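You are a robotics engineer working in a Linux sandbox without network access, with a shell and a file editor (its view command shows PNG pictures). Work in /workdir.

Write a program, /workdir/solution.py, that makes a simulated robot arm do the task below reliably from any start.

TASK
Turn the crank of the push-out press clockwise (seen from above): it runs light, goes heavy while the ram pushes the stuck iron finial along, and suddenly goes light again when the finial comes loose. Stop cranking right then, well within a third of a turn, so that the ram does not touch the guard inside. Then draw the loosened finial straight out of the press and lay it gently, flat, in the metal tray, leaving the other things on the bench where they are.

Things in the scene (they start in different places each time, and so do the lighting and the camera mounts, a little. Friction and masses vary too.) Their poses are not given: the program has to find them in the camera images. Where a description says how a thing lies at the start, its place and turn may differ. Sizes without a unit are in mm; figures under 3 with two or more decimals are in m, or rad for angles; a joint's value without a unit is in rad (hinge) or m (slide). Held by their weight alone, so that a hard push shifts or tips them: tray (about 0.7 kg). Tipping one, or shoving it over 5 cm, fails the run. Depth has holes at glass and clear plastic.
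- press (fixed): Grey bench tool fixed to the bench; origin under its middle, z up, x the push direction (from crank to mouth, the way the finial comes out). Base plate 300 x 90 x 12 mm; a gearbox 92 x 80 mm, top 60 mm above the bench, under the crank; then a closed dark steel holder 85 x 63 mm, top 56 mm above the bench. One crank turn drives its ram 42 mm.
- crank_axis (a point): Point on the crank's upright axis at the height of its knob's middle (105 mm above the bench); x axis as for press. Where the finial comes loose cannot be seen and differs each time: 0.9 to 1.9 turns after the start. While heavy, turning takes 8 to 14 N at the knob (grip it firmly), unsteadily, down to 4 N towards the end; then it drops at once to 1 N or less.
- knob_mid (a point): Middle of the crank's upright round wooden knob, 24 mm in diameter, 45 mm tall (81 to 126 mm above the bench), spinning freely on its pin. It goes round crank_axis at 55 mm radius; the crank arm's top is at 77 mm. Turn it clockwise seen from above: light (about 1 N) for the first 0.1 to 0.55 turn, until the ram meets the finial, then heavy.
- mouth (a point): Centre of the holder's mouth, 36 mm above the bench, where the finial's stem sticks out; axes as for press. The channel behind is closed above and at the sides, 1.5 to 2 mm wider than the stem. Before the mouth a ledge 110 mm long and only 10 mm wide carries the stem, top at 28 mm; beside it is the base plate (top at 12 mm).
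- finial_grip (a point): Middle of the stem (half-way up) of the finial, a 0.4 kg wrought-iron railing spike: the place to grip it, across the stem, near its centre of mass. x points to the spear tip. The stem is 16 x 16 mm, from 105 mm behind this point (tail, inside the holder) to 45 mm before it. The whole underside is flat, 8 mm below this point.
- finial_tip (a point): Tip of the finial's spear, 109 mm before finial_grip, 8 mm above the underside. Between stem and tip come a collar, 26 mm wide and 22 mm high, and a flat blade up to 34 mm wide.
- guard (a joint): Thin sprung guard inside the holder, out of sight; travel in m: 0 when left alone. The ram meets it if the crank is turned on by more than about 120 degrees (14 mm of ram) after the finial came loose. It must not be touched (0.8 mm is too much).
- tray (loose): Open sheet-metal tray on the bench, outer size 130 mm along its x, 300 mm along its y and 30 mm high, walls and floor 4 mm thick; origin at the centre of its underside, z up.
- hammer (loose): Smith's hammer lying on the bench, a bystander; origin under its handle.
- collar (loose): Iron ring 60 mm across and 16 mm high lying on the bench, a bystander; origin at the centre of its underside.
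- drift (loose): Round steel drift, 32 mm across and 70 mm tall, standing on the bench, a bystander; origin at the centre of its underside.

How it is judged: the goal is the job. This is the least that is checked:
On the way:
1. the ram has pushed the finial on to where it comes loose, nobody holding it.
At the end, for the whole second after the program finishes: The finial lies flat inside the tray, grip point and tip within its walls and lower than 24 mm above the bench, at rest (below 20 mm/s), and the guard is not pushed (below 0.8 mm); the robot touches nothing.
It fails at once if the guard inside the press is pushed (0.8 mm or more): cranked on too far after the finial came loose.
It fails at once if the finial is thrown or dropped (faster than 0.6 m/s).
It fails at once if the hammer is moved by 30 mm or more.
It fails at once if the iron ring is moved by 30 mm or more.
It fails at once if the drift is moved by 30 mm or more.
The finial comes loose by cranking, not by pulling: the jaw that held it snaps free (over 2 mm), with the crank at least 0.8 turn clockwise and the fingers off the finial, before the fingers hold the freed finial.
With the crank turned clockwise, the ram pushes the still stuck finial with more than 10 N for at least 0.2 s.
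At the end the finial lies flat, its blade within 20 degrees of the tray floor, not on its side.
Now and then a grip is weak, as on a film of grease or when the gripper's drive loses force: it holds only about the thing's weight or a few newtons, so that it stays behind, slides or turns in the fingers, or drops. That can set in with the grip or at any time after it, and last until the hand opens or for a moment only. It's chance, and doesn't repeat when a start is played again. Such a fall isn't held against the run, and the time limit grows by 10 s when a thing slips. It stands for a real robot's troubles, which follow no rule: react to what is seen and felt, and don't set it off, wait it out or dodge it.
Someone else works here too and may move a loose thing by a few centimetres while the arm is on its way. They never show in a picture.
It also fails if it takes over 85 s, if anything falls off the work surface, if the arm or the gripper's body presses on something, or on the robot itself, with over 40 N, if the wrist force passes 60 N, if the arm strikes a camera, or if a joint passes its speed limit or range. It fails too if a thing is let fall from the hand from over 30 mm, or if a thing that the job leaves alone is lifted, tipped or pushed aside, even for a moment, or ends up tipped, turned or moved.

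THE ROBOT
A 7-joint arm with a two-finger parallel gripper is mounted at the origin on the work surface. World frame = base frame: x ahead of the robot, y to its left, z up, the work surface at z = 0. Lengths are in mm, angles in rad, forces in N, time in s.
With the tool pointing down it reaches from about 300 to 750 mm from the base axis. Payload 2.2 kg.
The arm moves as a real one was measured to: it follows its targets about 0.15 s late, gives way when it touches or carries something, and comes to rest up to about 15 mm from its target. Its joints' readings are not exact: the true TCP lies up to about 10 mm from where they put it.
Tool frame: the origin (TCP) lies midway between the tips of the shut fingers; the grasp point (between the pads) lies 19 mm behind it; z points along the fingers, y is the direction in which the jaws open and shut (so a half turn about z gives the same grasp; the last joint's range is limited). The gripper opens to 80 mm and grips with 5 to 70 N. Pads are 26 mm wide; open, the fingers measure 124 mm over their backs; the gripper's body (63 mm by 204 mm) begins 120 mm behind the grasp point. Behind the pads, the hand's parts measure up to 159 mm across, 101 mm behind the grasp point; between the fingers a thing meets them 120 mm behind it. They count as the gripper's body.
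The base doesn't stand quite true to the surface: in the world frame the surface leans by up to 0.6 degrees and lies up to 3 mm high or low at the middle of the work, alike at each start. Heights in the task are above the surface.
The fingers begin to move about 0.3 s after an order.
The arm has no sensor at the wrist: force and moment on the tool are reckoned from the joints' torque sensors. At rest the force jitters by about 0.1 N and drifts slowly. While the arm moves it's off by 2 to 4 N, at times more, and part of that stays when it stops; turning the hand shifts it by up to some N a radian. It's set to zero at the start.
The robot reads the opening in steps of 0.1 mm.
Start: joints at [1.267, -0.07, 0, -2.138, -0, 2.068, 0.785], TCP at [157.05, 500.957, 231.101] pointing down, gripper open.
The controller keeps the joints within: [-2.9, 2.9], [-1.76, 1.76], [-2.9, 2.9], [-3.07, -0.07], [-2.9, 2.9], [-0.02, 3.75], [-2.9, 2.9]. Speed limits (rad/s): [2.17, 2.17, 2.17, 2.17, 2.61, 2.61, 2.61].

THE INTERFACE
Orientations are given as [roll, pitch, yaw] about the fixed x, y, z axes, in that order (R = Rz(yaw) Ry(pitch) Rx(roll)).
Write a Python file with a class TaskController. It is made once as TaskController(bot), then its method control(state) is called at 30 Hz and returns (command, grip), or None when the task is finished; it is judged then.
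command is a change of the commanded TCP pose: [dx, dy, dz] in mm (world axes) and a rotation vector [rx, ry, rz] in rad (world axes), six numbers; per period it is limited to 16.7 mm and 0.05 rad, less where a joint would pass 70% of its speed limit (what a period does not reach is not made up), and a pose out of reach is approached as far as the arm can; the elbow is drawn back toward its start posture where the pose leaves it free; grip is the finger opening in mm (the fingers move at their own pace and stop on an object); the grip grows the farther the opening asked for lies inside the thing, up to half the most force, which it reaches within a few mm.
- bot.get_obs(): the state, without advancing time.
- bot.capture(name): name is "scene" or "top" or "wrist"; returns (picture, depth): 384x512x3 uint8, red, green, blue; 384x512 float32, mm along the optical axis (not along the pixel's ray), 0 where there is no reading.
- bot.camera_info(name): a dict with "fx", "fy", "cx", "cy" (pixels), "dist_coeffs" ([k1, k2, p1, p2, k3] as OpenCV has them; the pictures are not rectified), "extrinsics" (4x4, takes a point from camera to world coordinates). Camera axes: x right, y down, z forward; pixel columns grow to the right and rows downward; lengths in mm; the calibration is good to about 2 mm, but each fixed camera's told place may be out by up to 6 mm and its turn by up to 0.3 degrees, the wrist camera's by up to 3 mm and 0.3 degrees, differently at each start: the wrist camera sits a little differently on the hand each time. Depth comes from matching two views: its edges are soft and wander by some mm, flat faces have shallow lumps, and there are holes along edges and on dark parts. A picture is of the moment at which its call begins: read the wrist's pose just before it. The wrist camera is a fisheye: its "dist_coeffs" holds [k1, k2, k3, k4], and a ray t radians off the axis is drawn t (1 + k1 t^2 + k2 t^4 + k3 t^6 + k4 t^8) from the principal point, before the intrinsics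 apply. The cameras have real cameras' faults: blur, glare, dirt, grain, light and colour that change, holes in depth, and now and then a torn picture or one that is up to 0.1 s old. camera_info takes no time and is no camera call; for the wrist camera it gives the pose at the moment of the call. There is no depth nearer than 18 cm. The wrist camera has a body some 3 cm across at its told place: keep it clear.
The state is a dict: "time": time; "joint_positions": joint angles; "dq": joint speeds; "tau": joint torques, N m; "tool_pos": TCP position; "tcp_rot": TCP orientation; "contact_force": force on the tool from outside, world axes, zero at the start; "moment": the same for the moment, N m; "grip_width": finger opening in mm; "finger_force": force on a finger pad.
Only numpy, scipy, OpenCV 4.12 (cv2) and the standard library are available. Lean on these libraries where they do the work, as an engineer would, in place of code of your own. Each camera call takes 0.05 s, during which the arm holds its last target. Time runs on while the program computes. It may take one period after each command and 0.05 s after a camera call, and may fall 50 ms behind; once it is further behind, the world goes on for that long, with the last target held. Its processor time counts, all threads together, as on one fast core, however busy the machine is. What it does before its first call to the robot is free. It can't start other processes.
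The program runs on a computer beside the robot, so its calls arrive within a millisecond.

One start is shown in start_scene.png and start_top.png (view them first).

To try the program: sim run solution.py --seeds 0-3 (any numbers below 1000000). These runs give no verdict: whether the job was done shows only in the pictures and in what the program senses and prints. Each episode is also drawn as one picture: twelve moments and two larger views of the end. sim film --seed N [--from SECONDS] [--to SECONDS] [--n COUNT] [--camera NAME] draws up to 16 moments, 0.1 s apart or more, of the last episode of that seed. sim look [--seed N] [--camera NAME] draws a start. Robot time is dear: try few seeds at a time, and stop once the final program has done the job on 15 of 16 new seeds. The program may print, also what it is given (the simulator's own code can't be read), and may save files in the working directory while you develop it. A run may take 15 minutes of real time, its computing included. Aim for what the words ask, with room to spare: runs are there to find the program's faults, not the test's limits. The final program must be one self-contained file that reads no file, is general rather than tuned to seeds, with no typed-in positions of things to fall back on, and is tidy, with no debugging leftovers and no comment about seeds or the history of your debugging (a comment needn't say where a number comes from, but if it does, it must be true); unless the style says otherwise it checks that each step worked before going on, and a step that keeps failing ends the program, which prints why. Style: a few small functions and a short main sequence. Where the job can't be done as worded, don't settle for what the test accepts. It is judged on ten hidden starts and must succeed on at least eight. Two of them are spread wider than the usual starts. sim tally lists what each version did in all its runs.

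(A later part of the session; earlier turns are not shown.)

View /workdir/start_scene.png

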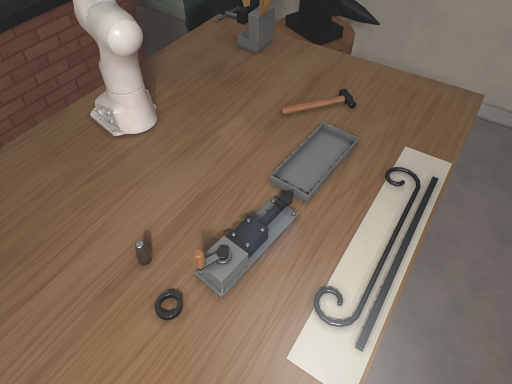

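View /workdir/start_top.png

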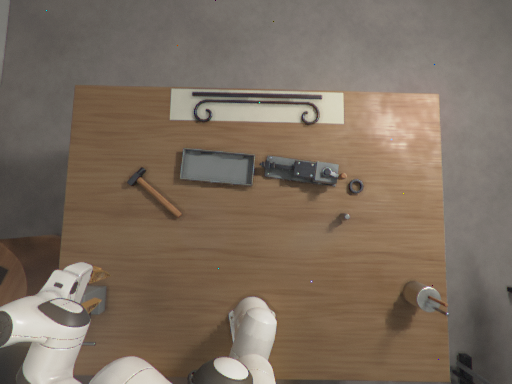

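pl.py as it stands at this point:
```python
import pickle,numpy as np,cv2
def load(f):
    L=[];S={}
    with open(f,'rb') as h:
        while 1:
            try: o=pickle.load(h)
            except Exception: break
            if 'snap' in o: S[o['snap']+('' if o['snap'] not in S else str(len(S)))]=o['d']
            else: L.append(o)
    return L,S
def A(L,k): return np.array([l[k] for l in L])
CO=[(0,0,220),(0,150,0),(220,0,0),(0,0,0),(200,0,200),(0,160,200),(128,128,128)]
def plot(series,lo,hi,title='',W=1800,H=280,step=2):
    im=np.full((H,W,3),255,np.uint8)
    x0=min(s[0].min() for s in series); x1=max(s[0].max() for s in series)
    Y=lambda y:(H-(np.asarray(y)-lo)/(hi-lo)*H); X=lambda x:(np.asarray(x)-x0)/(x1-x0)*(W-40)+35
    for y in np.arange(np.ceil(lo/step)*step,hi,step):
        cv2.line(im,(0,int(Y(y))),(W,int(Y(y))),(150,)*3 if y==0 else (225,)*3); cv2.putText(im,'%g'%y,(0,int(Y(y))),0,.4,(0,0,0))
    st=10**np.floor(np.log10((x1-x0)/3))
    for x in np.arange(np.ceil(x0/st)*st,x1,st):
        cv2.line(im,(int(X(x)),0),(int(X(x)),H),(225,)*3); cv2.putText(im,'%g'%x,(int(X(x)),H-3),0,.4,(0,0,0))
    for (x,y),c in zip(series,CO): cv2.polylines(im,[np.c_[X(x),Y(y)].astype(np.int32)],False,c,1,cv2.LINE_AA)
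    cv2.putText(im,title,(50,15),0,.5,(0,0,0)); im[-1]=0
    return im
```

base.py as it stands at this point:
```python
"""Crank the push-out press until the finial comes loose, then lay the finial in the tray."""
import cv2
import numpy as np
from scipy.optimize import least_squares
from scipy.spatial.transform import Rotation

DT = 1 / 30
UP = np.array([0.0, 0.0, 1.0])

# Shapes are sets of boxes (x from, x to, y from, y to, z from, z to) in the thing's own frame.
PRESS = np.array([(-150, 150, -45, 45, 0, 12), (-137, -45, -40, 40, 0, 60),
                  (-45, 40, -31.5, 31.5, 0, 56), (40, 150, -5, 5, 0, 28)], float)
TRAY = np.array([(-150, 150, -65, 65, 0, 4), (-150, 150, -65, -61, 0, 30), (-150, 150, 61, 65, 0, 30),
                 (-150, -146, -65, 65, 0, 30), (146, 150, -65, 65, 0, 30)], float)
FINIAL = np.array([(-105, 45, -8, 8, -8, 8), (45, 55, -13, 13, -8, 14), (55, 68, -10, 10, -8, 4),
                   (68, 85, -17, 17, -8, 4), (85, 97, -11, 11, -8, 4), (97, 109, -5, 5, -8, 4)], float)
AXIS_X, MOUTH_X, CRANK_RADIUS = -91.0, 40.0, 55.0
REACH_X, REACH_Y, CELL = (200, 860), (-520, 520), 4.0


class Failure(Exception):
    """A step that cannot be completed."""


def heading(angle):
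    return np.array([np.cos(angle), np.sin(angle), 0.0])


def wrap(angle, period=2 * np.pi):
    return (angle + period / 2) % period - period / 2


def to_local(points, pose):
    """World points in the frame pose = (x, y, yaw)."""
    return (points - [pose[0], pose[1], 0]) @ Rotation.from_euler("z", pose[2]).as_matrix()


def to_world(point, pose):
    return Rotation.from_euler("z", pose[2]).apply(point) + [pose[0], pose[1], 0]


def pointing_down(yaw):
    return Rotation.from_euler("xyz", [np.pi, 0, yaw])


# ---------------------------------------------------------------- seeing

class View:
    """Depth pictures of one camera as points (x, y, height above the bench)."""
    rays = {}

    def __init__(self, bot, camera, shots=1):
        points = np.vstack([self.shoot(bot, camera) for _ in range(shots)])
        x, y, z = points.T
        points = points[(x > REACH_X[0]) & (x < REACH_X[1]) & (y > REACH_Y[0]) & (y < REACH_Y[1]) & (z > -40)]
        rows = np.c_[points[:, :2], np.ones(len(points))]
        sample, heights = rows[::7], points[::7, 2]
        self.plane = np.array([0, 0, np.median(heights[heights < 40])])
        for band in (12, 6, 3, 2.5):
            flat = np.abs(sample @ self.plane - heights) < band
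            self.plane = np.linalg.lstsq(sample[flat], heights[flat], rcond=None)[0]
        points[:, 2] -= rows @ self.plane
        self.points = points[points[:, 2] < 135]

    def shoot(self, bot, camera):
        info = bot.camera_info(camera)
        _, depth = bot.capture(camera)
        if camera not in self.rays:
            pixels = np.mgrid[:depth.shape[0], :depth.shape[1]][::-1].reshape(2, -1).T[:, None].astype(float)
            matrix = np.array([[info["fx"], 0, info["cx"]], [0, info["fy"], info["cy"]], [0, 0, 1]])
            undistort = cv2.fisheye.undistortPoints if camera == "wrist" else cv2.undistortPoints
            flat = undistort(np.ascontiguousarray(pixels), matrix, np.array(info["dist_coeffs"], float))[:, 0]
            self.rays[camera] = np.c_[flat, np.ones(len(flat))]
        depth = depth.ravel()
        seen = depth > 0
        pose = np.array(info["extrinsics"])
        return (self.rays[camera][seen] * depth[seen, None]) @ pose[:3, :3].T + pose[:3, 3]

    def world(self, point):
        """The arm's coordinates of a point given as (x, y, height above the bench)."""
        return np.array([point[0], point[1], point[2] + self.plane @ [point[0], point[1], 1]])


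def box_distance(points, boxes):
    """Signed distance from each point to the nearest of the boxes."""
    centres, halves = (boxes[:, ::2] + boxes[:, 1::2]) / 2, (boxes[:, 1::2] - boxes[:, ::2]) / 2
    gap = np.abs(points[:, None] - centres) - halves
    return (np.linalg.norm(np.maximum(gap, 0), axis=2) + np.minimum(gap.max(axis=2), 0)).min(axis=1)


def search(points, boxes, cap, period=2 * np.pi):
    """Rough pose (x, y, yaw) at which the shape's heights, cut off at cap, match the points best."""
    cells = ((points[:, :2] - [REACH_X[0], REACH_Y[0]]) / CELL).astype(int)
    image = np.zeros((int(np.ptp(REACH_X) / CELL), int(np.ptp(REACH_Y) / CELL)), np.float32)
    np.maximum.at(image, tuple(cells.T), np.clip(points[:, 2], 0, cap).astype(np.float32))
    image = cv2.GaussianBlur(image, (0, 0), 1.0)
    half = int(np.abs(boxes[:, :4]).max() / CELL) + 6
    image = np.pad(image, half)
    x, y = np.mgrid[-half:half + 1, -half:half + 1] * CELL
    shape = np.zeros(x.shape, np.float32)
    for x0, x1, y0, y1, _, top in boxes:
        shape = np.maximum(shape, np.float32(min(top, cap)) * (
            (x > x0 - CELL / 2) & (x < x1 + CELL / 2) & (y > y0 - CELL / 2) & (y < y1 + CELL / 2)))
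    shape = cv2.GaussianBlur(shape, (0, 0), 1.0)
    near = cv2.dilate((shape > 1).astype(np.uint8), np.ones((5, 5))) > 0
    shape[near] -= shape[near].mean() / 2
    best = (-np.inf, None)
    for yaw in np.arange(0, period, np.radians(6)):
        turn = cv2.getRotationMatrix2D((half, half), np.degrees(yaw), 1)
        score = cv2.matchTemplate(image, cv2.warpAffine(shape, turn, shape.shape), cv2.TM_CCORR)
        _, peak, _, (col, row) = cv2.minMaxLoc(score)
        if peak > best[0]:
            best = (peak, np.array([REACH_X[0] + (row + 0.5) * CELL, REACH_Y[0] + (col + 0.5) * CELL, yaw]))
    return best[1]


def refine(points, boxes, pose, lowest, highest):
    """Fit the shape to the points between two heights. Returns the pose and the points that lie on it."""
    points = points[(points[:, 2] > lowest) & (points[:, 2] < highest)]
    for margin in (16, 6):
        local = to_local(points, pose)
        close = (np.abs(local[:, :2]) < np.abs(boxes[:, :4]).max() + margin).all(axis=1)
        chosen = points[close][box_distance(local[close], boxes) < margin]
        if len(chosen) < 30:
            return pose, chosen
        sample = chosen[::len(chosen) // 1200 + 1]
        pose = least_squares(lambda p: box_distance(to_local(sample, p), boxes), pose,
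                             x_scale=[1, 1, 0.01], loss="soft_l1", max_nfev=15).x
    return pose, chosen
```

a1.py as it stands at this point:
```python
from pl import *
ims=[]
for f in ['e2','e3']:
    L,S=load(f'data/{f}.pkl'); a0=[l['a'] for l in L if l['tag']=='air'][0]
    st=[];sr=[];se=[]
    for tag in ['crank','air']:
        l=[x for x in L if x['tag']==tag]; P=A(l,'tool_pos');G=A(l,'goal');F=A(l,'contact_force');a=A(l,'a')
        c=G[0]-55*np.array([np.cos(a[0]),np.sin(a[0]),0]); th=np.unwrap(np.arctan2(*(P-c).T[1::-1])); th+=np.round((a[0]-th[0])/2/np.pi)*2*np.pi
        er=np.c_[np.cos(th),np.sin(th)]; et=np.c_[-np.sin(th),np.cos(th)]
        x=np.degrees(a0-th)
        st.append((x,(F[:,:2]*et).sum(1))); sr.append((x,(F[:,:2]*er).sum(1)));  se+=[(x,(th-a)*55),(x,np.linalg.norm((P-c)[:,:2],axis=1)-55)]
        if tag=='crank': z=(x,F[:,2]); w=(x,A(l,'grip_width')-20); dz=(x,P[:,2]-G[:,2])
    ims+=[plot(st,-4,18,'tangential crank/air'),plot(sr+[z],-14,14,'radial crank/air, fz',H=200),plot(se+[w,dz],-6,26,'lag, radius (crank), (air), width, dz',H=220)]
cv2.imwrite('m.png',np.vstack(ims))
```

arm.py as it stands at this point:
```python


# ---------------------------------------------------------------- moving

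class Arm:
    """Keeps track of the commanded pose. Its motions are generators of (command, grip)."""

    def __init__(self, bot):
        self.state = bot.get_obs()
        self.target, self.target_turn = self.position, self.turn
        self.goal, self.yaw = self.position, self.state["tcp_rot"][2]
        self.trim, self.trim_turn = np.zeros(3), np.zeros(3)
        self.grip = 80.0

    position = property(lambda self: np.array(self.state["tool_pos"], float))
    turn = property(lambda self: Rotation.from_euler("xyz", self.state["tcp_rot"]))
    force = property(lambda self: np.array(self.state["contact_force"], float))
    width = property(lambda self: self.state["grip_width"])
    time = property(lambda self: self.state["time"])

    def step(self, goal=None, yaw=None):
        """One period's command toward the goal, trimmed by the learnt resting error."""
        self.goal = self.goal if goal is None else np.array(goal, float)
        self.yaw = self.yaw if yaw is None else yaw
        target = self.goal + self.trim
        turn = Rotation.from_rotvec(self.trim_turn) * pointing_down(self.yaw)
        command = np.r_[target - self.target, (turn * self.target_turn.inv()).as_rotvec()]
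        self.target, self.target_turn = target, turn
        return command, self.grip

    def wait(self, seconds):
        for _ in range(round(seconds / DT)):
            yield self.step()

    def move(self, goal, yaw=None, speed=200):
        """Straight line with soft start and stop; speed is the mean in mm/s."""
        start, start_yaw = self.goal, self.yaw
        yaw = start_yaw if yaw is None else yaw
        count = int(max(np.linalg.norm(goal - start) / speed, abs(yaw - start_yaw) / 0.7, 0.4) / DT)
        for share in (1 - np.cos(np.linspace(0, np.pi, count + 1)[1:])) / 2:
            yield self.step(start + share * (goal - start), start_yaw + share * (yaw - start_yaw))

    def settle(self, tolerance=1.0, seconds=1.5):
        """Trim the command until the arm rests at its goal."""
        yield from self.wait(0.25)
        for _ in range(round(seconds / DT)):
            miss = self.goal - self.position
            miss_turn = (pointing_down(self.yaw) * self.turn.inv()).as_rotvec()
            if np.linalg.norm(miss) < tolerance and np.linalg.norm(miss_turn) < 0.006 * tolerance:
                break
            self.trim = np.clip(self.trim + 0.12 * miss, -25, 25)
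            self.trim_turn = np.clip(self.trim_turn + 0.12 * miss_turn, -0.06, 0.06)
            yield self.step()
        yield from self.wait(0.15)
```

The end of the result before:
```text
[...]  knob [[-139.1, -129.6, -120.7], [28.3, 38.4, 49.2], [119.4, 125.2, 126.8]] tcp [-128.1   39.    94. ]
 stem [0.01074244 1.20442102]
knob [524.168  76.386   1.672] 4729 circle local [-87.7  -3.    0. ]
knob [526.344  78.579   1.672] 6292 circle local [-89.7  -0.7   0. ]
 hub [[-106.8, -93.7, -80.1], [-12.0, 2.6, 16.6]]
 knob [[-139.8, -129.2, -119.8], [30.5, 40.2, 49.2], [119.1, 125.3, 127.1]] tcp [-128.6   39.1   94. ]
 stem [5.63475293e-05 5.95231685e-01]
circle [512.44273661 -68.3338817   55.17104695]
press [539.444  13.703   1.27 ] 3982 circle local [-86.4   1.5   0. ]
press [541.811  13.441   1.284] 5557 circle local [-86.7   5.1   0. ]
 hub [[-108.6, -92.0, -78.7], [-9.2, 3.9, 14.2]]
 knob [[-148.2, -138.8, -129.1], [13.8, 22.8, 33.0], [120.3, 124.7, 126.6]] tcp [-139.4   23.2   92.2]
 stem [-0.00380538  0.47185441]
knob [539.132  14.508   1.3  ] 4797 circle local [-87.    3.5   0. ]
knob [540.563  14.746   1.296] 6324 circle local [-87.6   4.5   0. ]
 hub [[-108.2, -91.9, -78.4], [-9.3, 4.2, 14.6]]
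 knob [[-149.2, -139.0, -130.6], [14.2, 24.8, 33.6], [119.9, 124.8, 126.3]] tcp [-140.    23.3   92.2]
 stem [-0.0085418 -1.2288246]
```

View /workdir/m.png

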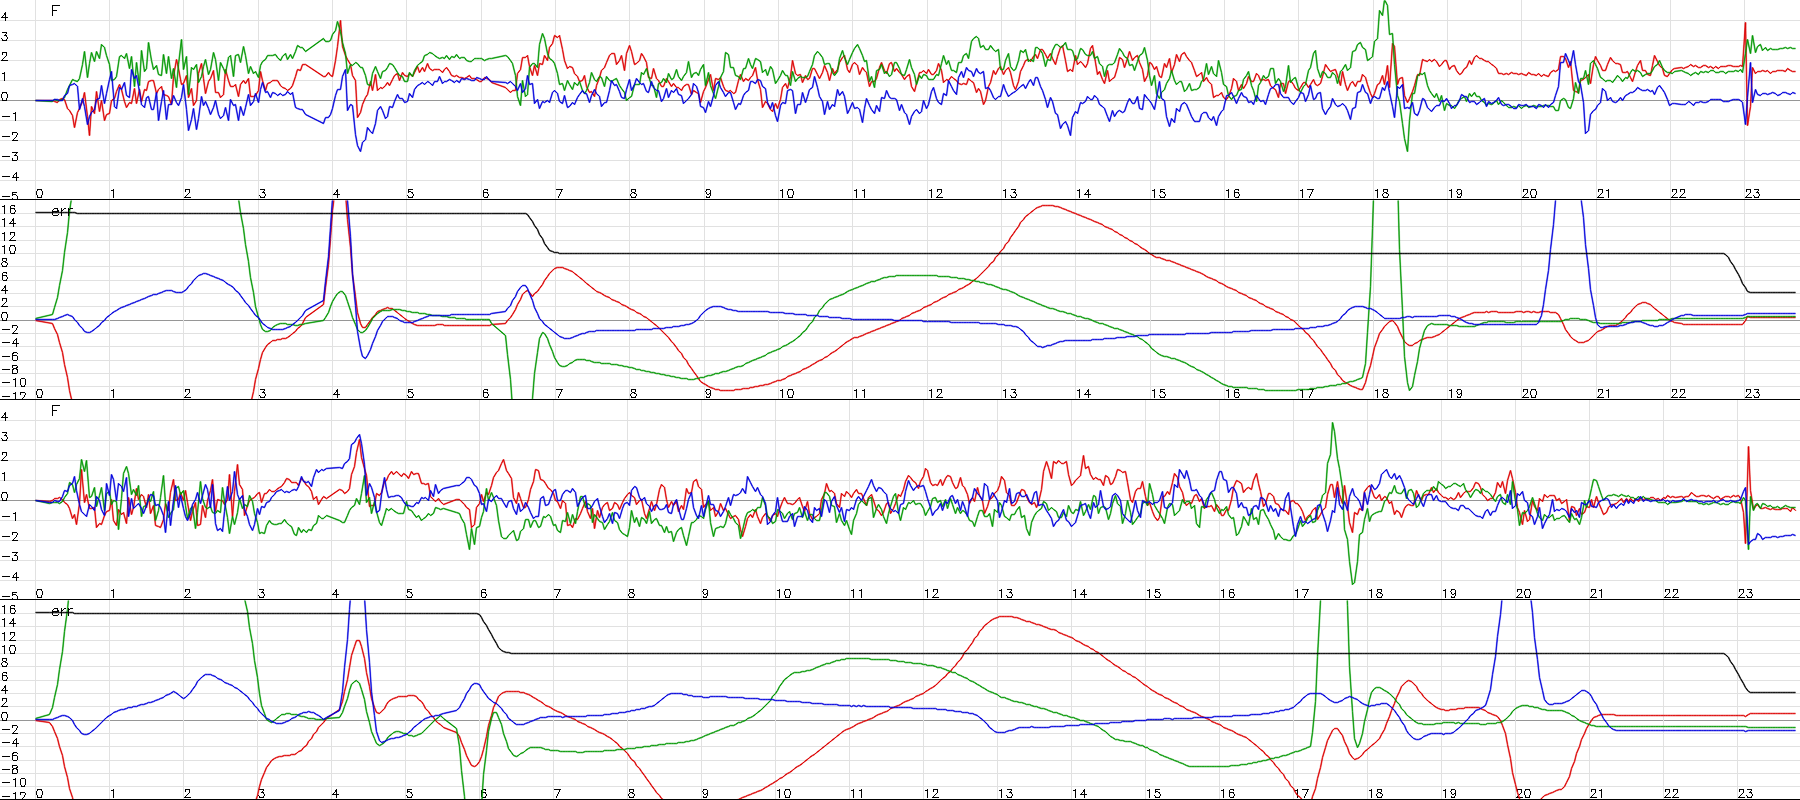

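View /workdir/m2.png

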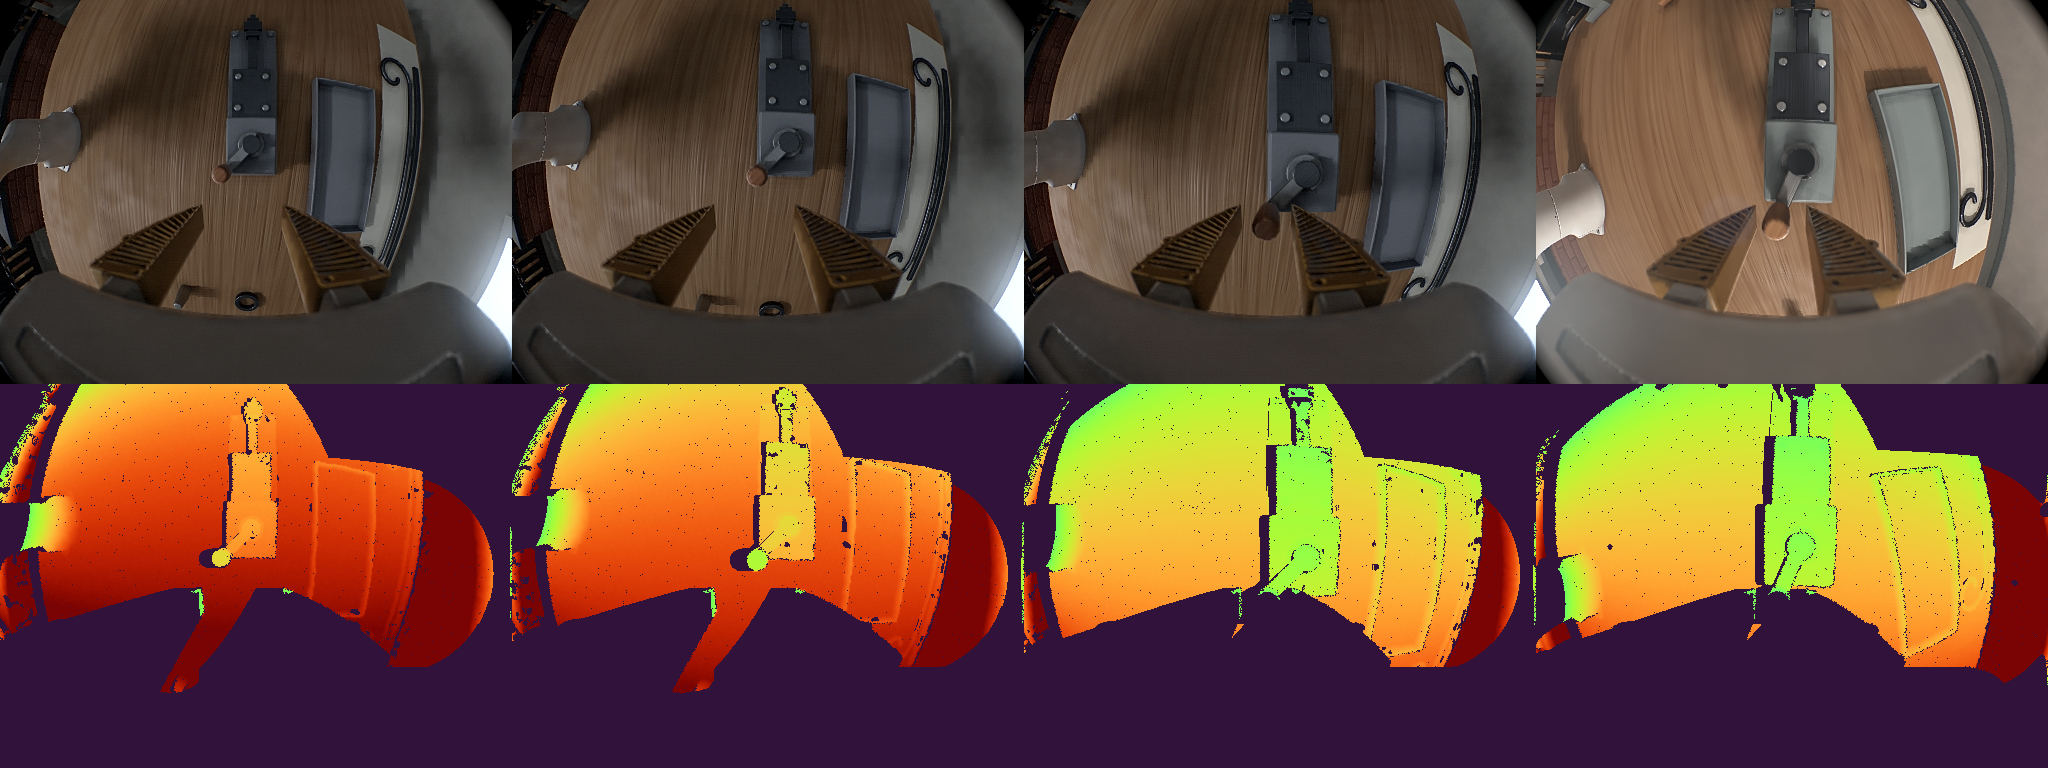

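```bash
cd /workdir; python3 - <<'E'
b=open('base.py').read(); a=open('arm.py').read()
b=b[:b.index('def refine')]+'''def refine(points, boxes, pose):
    """Pose (x, y, yaw), near the given one, at which the shape and the bench round it fit the points best."""
    solid = np.vstack([boxes, (-999, 999, -999, 999, 0, 0)])
    solid[:, 4] = -50
    for margin in (18, 7):
        local = to_local(points, pose)
        near = points[(np.abs(local[:, :2]) < boxes[:, [1, 3]].max(axis=0) + margin).all(axis=1)
                      & (local[:, 2] < boxes[:, 5].max() + 6)]
        if len(near) < 100:
            break
        near = near[np.random.default_rng(0).permutation(len(near))[:2500]]
        pose = least_squares(lambda p: box_distance(to_local(near, p), solid), pose,
                             x_scale=[1, 1, 0.01], loss="cauchy", f_scale=margin / 3, max_nfev=10).x
    return pose
'''
open('base.py','w').write(b.replace('-91.0','-90.0'))
E
cat > t2.py <<'E'
from pl import *
from base import *
import time
class Bot:
    def __init__(s,d): s.d=d
    def camera_info(s,c): return s.d[2]
    def capture(s,c): return s.d[:2]
for f,p in [('e2',[525,76,1.67]),('e3',[539,13,1.28])]:
    L,S=load(f'data/{f}.pkl')
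    for k in ['press','knob']:
        v=View(Bot(S[k]),'wrist')
        for dp in [(8,8,.04),(-8,-8,-.04)]:
            t=time.process_time(); print(k,refine(v.points,PRESS,np.array(p)+dp).round(3),round(time.process_time()-t,2))
for f in ['r0','r1']:
    d=pickle.load(open(f'data/{f}.pkl','rb'))
    for tag,c in [('a','scene'),('b','scene'),('a','top'),('c','wrist')]:
        v=View(Bot(d[tag+c]),c); p=search(v.points,PRESS,60);p2=refine(v.points,PRESS,p)
        l=to_local(v.points,p2); rest=v.points[(abs(l[:,1])>50)|(abs(l[:,0]-40)>210)]
        tr=search(rest,TRAY,25,np.pi); print(c,p2.round(3),refine(rest,TRAY,tr).round(3))
E
python3 t2.py
```

```text
press [527.053  78.511   1.669] 0.34
press [527.382  78.081   1.67 ] 0.12
knob [526.763  79.508   1.674] 0.33
knob [526.457  79.29    1.671] 0.14
press [542.712  15.673   1.28 ] 0.35
press [542.555  15.68    1.28 ] 0.14
knob [541.694  16.127   1.276] 0.35
knob [541.242  15.702   1.29 ] 0.16
scene [530.887  29.334   1.285] [ 680.254 -126.58     1.62 ]
scene [531.371  28.792   1.28 ] [ 680.757 -126.688    1.62 ]
top [538.713  28.395   1.285] [ 688.207 -128.77     1.625]
wrist [541.258  19.864   1.275] [ 688.171 -139.49     1.61 ]
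scene [519.375  87.338   1.683] [708.54   -3.866   1.661]
scene [519.276  87.54    1.676] [707.556  -3.04    1.662]
top [514.77   99.079   1.684] [703.026   6.492   1.664]
wrist [528.474  82.734   1.662] [716.789  -9.916   1.649]
```

```bash
cd /workdir; python3 - <<'E'
a=open('arm.py').read()
a=a.replace('''        count = int(max(np.linalg.norm(goal - start) / speed, abs(yaw - start_yaw) / 0.7, 0.4) / DT)
''','''        length = np.linalg.norm(goal - start)
        count = int(max(length / speed, np.sqrt(length / 100), abs(yaw - start_yaw) / 0.7, 0.2) / DT)
''')
open('arm.py','w').write(a)
E
cat > job1.py <<'E'


def crank(arm, centre, bias):
    angle = start = aim = np.arctan2(*(arm.position - centre)[1::-1])
    loads, heavy = [0.0] * 45, False
    centre = centre.copy()
    while True:
        spoke = arm.position - centre
        angle += wrap(np.arctan2(spoke[1], spoke[0]) - angle)
        centre += 0.04 * (np.hypot(*spoke[:2]) - CRANK_RADIUS) * heading(angle)
        loads.append((arm.force - bias) @ heading(angle + np.pi / 2))
        turns = (start - angle) / (2 * np.pi)
        heavy = heavy or np.median(loads[-15:]) > 5.5
        level = np.median(loads[-45:-8])
        arm.dbg=dict(load=loads[-1],turns=turns,level=level,centre=centre.copy())
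        if heavy and turns > 0.75 and np.mean(loads[-8:]) < np.clip(0.6 * level, 2.5, 5) or turns>2:
            break
        aim = max(aim - 40 / CRANK_RADIUS * DT, angle - 0.85)
        ahead = angle - min(angle - aim, 0.15)
        yield arm.step(centre + CRANK_RADIUS * (heading(ahead) + (ahead - aim) * heading(ahead - np.pi / 2)))
    print('loose',turns,level)
    yield arm.step(centre + CRANK_RADIUS * heading(angle - 0.05))
    yield from arm.wait(0.4)
    return centre

def job(bot, arm):
    v=View(bot,'scene'); p=refine(v.points,PRESS,search(v.points,PRESS,60))
    l=to_local(v.points,p); rest=v.points[(abs(l[:,1])>50)|(abs(l[:,0]-40)>210)]
    tray=refine(rest,TRAY,search(rest,TRAY,25,np.pi))
    yield from arm.move(to_world([-170,0,165],p),p[2],250); yield from arm.settle(2)
    v=View(bot,'wrist',2); p=refine(v.points,PRESS,p); print(p,v.plane)
    ax=to_world([AXIS_X,0,0],p)
    K=v.points[(v.points[:,2]>118)&(np.linalg.norm((v.points-ax)[:,:2],axis=1)<72)]
    k=np.median(K,axis=0); print('knob',k,len(K),np.linalg.norm((k-ax)[:2]))
    a0=np.arctan2(*(k-ax)[1::-1]); c=v.world([k[0],k[1],89])-55*heading(a0)
    arm.grip=55
    yield from arm.move(c+55*heading(a0)+52*UP); yield from arm.settle(2)
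    yield from arm.move(c+55*heading(a0),speed=80); yield from arm.settle(1.5)
    bias=arm.force
    arm.grip=0; yield from arm.wait(.9)
    c2=yield from crank(arm,c,bias); print('centre shift',to_local(c2,p)-to_local(c,p),to_local(c2,p))
    arm.dbg={}
    arm.grip=55; yield from arm.wait(.8)
    yield from arm.move(arm.goal+60*UP)
    yield from arm.move(v.world(to_world([30,0,150],p)))
    yield from arm.settle(2)
    v=View(bot,'wrist',2)
    yield from arm.move(v.world(to_world([70,0,90],p)))
    yield from arm.settle(1.5)
    v=View(bot,'wrist',3)
    l=to_local(v.points,p); F=l[(l[:,0]>50)&(l[:,0]<280)&(abs(l[:,1])<25)&(l[:,2]>33)&(l[:,2]<58)]-[0,0,36]
    cand=[(x,y) for x in range(60,150,2) for y in range(-6,7,2)]
    x,y=min(cand,key=lambda c:np.minimum(abs(box_distance(F[::5]-[*c,0],FINIAL)),5).sum()); print('finial',x,y,len(F))
    y+=(to_local(c2,p)-to_local(c,p))[1]
    arm.grip=45
    yield from arm.move(v.world(to_world([x,y,60],p))); yield from arm.settle(1.5)
    yield from arm.move(v.world(to_world([x,y,29.5],p))); yield from arm.settle()
    bot.capture('wrist')
    arm.grip=0; yield from arm.wait(.9); print(arm.width)
    bot.capture('wrist')
    yield from arm.move(v.world(to_world([160,y,30],p)),speed=45); yield from arm.wait(.3)
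    bot.capture('wrist');bot.capture('scene')
    yield from arm.move(arm.goal+55*UP); yield from arm.wait(.3)
    bot.capture('wrist');bot.capture('scene')
    yaw=p[2]+wrap(tray[2]-p[2],np.pi)
    yield from arm.move(v.world([tray[0],tray[1],85]),yaw,120); yield from arm.settle(2)
    s=View(bot,'scene'); v=View(bot,'wrist',2)
    tray=refine(v.points,TRAY,tray); print(tray,arm.trim)
    yield from arm.move(v.world([tray[0],tray[1],20]),speed=80)
    bot.capture('wrist')
    yield from arm.move(v.world([tray[0],tray[1],-3]),speed=25); yield from arm.wait(.3)
    print(arm.position-v.world([tray[0],tray[1],0]))
    arm.grip=45; yield from arm.wait(.8)
    yield from arm.move(arm.goal+110*UP); yield from arm.move(arm.goal-110*heading(yaw));yield from arm.wait(.4)
    v=View(bot,'wrist',3); bot.capture('scene')

class TaskController:
    def __init__(self, bot):
        self.arm = Arm(bot)
        self.steps = job(bot, self.arm)
    def control(self, state):
        self.arm.state = state
        return next(self.steps, None)
E
cat > harness.py <<'E'


import pickle as _pk, os as _os, time as _tm
_Inner = TaskController
class _Bot:
    def __init__(s, bot, f): s.bot = bot; s.f = f; s.n = 0
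    def get_obs(s): return s.bot.get_obs()
    def camera_info(s, c): return s.bot.camera_info(c)
    def capture(s, c):
        i = s.bot.camera_info(c); o = s.bot.get_obs(); im, dp = s.bot.capture(c)
        _pk.dump(dict(snap='%03d%s' % (s.n, c), d=(im, dp, i, o)), s.f); s.n += 1
        return im, dp
class TaskController:
    def __init__(s, bot):
        while True:
            try: s.f = open('data/e%d.pkl' % len(_os.listdir('data')), 'xb'); break
            except FileExistsError: pass
        print(s.f.name); s.c = _Inner(_Bot(bot, s.f))
    def control(s, st):
        r = s.c.control(st); a = s.c.arm
        _pk.dump(dict(st, goal=a.goal, target=a.target, grip=a.grip, **getattr(a, 'dbg', {})), s.f); s.f.flush()
        return r
E
cat base.py arm.py job1.py harness.py > run1.py; sim run run1.py --seeds 3-5
```

```text
seed 3: ran (43.73 s, 0.79 s of it while the program computed)
  peaks (forces smoothed over 0.04 s; joint_speed as a share of its limit): {'wrist_N': 14.59, 'joint_speed': 0.39}; upsets: ['tray was moved 25 mm at 12.2 s']
  printed:
    data/e4.pkl
    [ 528.69980823 -117.79245621    1.49446573] [ 0.00563399 -0.01672492 -3.82568919]
    knob [ 474.02449231 -232.8528033   125.74006772] 584 54.10391557771428
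    loose 1.1060436674768337 11.699285074042596
    centre shift [2.03922827 1.141063   0.        ] [-87.48221006   0.38347075  91.73940427]
    finial 116 4 6167
    13.860000000000001
    [672.48553232  77.24716658   1.58686496] [ 2.1423861  -0.48235324  5.81614275]
    [-4.68392442  0.32865075  4.52018321]
seed 4: ran (44.68 s, 0.82 s of it while the program computed)
  peaks (forces smoothed over 0.04 s; joint_speed as a share of its limit): {'wrist_N': 16.44, 'joint_speed': 0.35}
  printed:
    data/e6.pkl
    [ 475.11405692 -127.544119      1.28687156] [ 0.0065897  -0.01493488 -6.23539048]
    knob [ 393.6912667  -217.71500941  125.54984219] 569 56.33806319828347
    loose 1.3437781451738353 11.396462039136942
    centre shift [0.90935411 2.50866368 0.        ] [-89.55067969   3.76515961  88.61046598]
    finial 124 4 6549
    13.986
    [656.9678181   94.75835377   1.6511821 ] [ 2.13627533 -3.20482982  4.49753264]
    [-6.24909576 -2.72925868  5.15211422]
seed 5: ran (51.69 s, 0.76 s of it while the program computed)
  peaks (forces smoothed over 0.04 s; joint_speed as a share of its limit): {'wrist_N': 16.95, 'joint_speed': 0.36}
  printed:
    data/e5.pkl
    [510.79715547 -20.77984339   1.36485166] [ 0.01448124 -0.01139031 -5.27589126]
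    knob [ 475.68648415 -161.14533549  124.83195629] 555 54.8723931958345
    loose 1.8485139709419003 10.664581995647822
    centre shift [1.90684771 3.88252128 0.        ] [-87.96622738   3.86934696  92.44813695]
    finial 140 6 6160
    13.734
    [ 672.94160127 -163.29531758    1.70110195] [-0.58718453  4.27579978  8.31678902]
    [-10.39191147   4.70804727   4.34186892]
seed 3 drawn, picture: /workdir/pics/film_7_3.png
seed 4 drawn, picture: /workdir/pics/film_7_4.png
seed 5 drawn, picture: /workdir/pics/film_7_5.png
3 run
```

```bash
cd /workdir; cat > a3.py <<'E'
from pl import *
from base import *
class Bot:
    def __init__(s,d): s.d=d
    def camera_info(s,c): return s.d[2]
    def capture(s,c): return s.d[:2]
def col(z,lo,hi): return cv2.applyColorMap(np.clip((z[:,None]-lo)/(hi-lo)*255,0,255).astype(np.uint8),cv2.COLORMAP_TURBO)[:,0]
ims=[];pics=[];maps=[]
for f,p,x in [('e4',[528.7,-117.8,1.494],116),('e6',[475.1,-127.5,1.287],124),('e5',[510.8,-20.8,1.365],140)]:
    L,S=load(f'data/{f}.pkl'); ks=list(S); print(ks)
    l=[x for x in L if 'load' in x]; t=A(l,'turns')*360
    ims.append(plot([(t,A(l,'load')),(t,A(l,'level'))],-3,17,H=200))
    l=[x for x in L if x['time']>l[-1]['time']]; t=A(l,'time'); F=A(l,'contact_force')
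    ims.append(plot([(t,F[:,i]) for i in range(3)]+[(t,A(l,'tool_pos')[:,2]/20),(t,A(l,'grip_width')/10)],-7,8,'F',H=250,step=1))
    pics.append(np.hstack([S[ks[i]][0][:300,130:380,::-1] for i in [5,8,9,10,12,15,17,18]]))
    row=[]
    for i in [3,5]:
      v=View(Bot(S[ks[i]]),'wrist'); q=refine(v.points,PRESS,np.array(p)); print(q,to_local(np.r_[q[:2],0],p)); Q=to_local(v.points,p)-[x,0,0]; Q=Q[(abs(Q[:,1])<50)&(abs(Q[:,0])<130)]
      img=np.zeros((420,1000,3),np.uint8); cc=col(Q[:,2],20,58)
      for j in np.argsort(Q[:,2]):
        cv2.circle(img,(int((Q[j,0]+125)*4),int(130-Q[j,1]*4)),2,cc[j].tolist(),-1) if abs(Q[j,1])<30 else 0
        if abs(Q[j,1]-4)<6: cv2.circle(img,(int((Q[j,0]+125)*4),int(420-(Q[j,2]-20)*4)),1,(255,255,255),-1)
      for xx in (0,45,109): cv2.line(img,((xx+125)*4,0),((xx+125)*4,420),(255,255,255))
      for zz in (28,36,44,50): cv2.line(img,(0,420-(zz-20)*4),(1000,420-(zz-20)*4),(0,0,255))
      row.append(img)
    maps.append(np.hstack(row))
cv2.imwrite('m.png',np.vstack(ims)); cv2.imwrite('m2.png',np.vstack(pics)); cv2.imwrite('m3.png',np.vstack(maps))
E
python3 a3.py
```

View /workdir/m.png

View /workdir/m2.png

View /workdir/m3.png

```text
['000scene', '001wrist', '002wrist', '003wrist', '004wrist', '005wrist', '006wrist', '007wrist', '008wrist', '009wrist', '010wrist', '011scene', '012wrist', '013scene', '014scene', '015wrist', '016wrist', '017wrist', '018wrist', '019wrist', '020wrist', '021scene']
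[ 530.41605336 -115.83747274    1.5064324 ] [ 2.08840002 -1.5604287   0.        ]
[ 530.70908037 -113.31216433    1.51556735] [ 4.62874665 -1.65884821  0.        ]
['000scene', '001wrist', '002wrist', '003wrist', '004wrist', '005wrist', '006wrist', '007wrist', '008wrist', '009wrist', '010wrist', '011scene', '012wrist', '013scene', '014scene', '015wrist', '016wrist', '017wrist', '018wrist', '019wrist', '020wrist', '021scene']
[ 475.2566499  -125.90960491    1.2720063 ] [1.57064061 0.29493021 0.        ]
[ 477.14871286 -123.86472255    1.30108281] [ 4.06350806 -0.94887765  0.        ]
['000scene', '001wrist', '002wrist', '003wrist', '004wrist', '005wrist', '006wrist', '007wrist', '008wrist', '009wrist', '010wrist', '011scene', '012wrist', '013scene', '014scene', '015wrist', '016wrist', '017wrist', '018wrist', '019wrist', '020wrist', '021scene']
[510.53439593 -17.87438491   1.36229026] [2.8096051  0.85783937 0.        ]
[511.87199081 -14.31489466   1.38208819] [6.56731816 0.27583992 0.        ]
```

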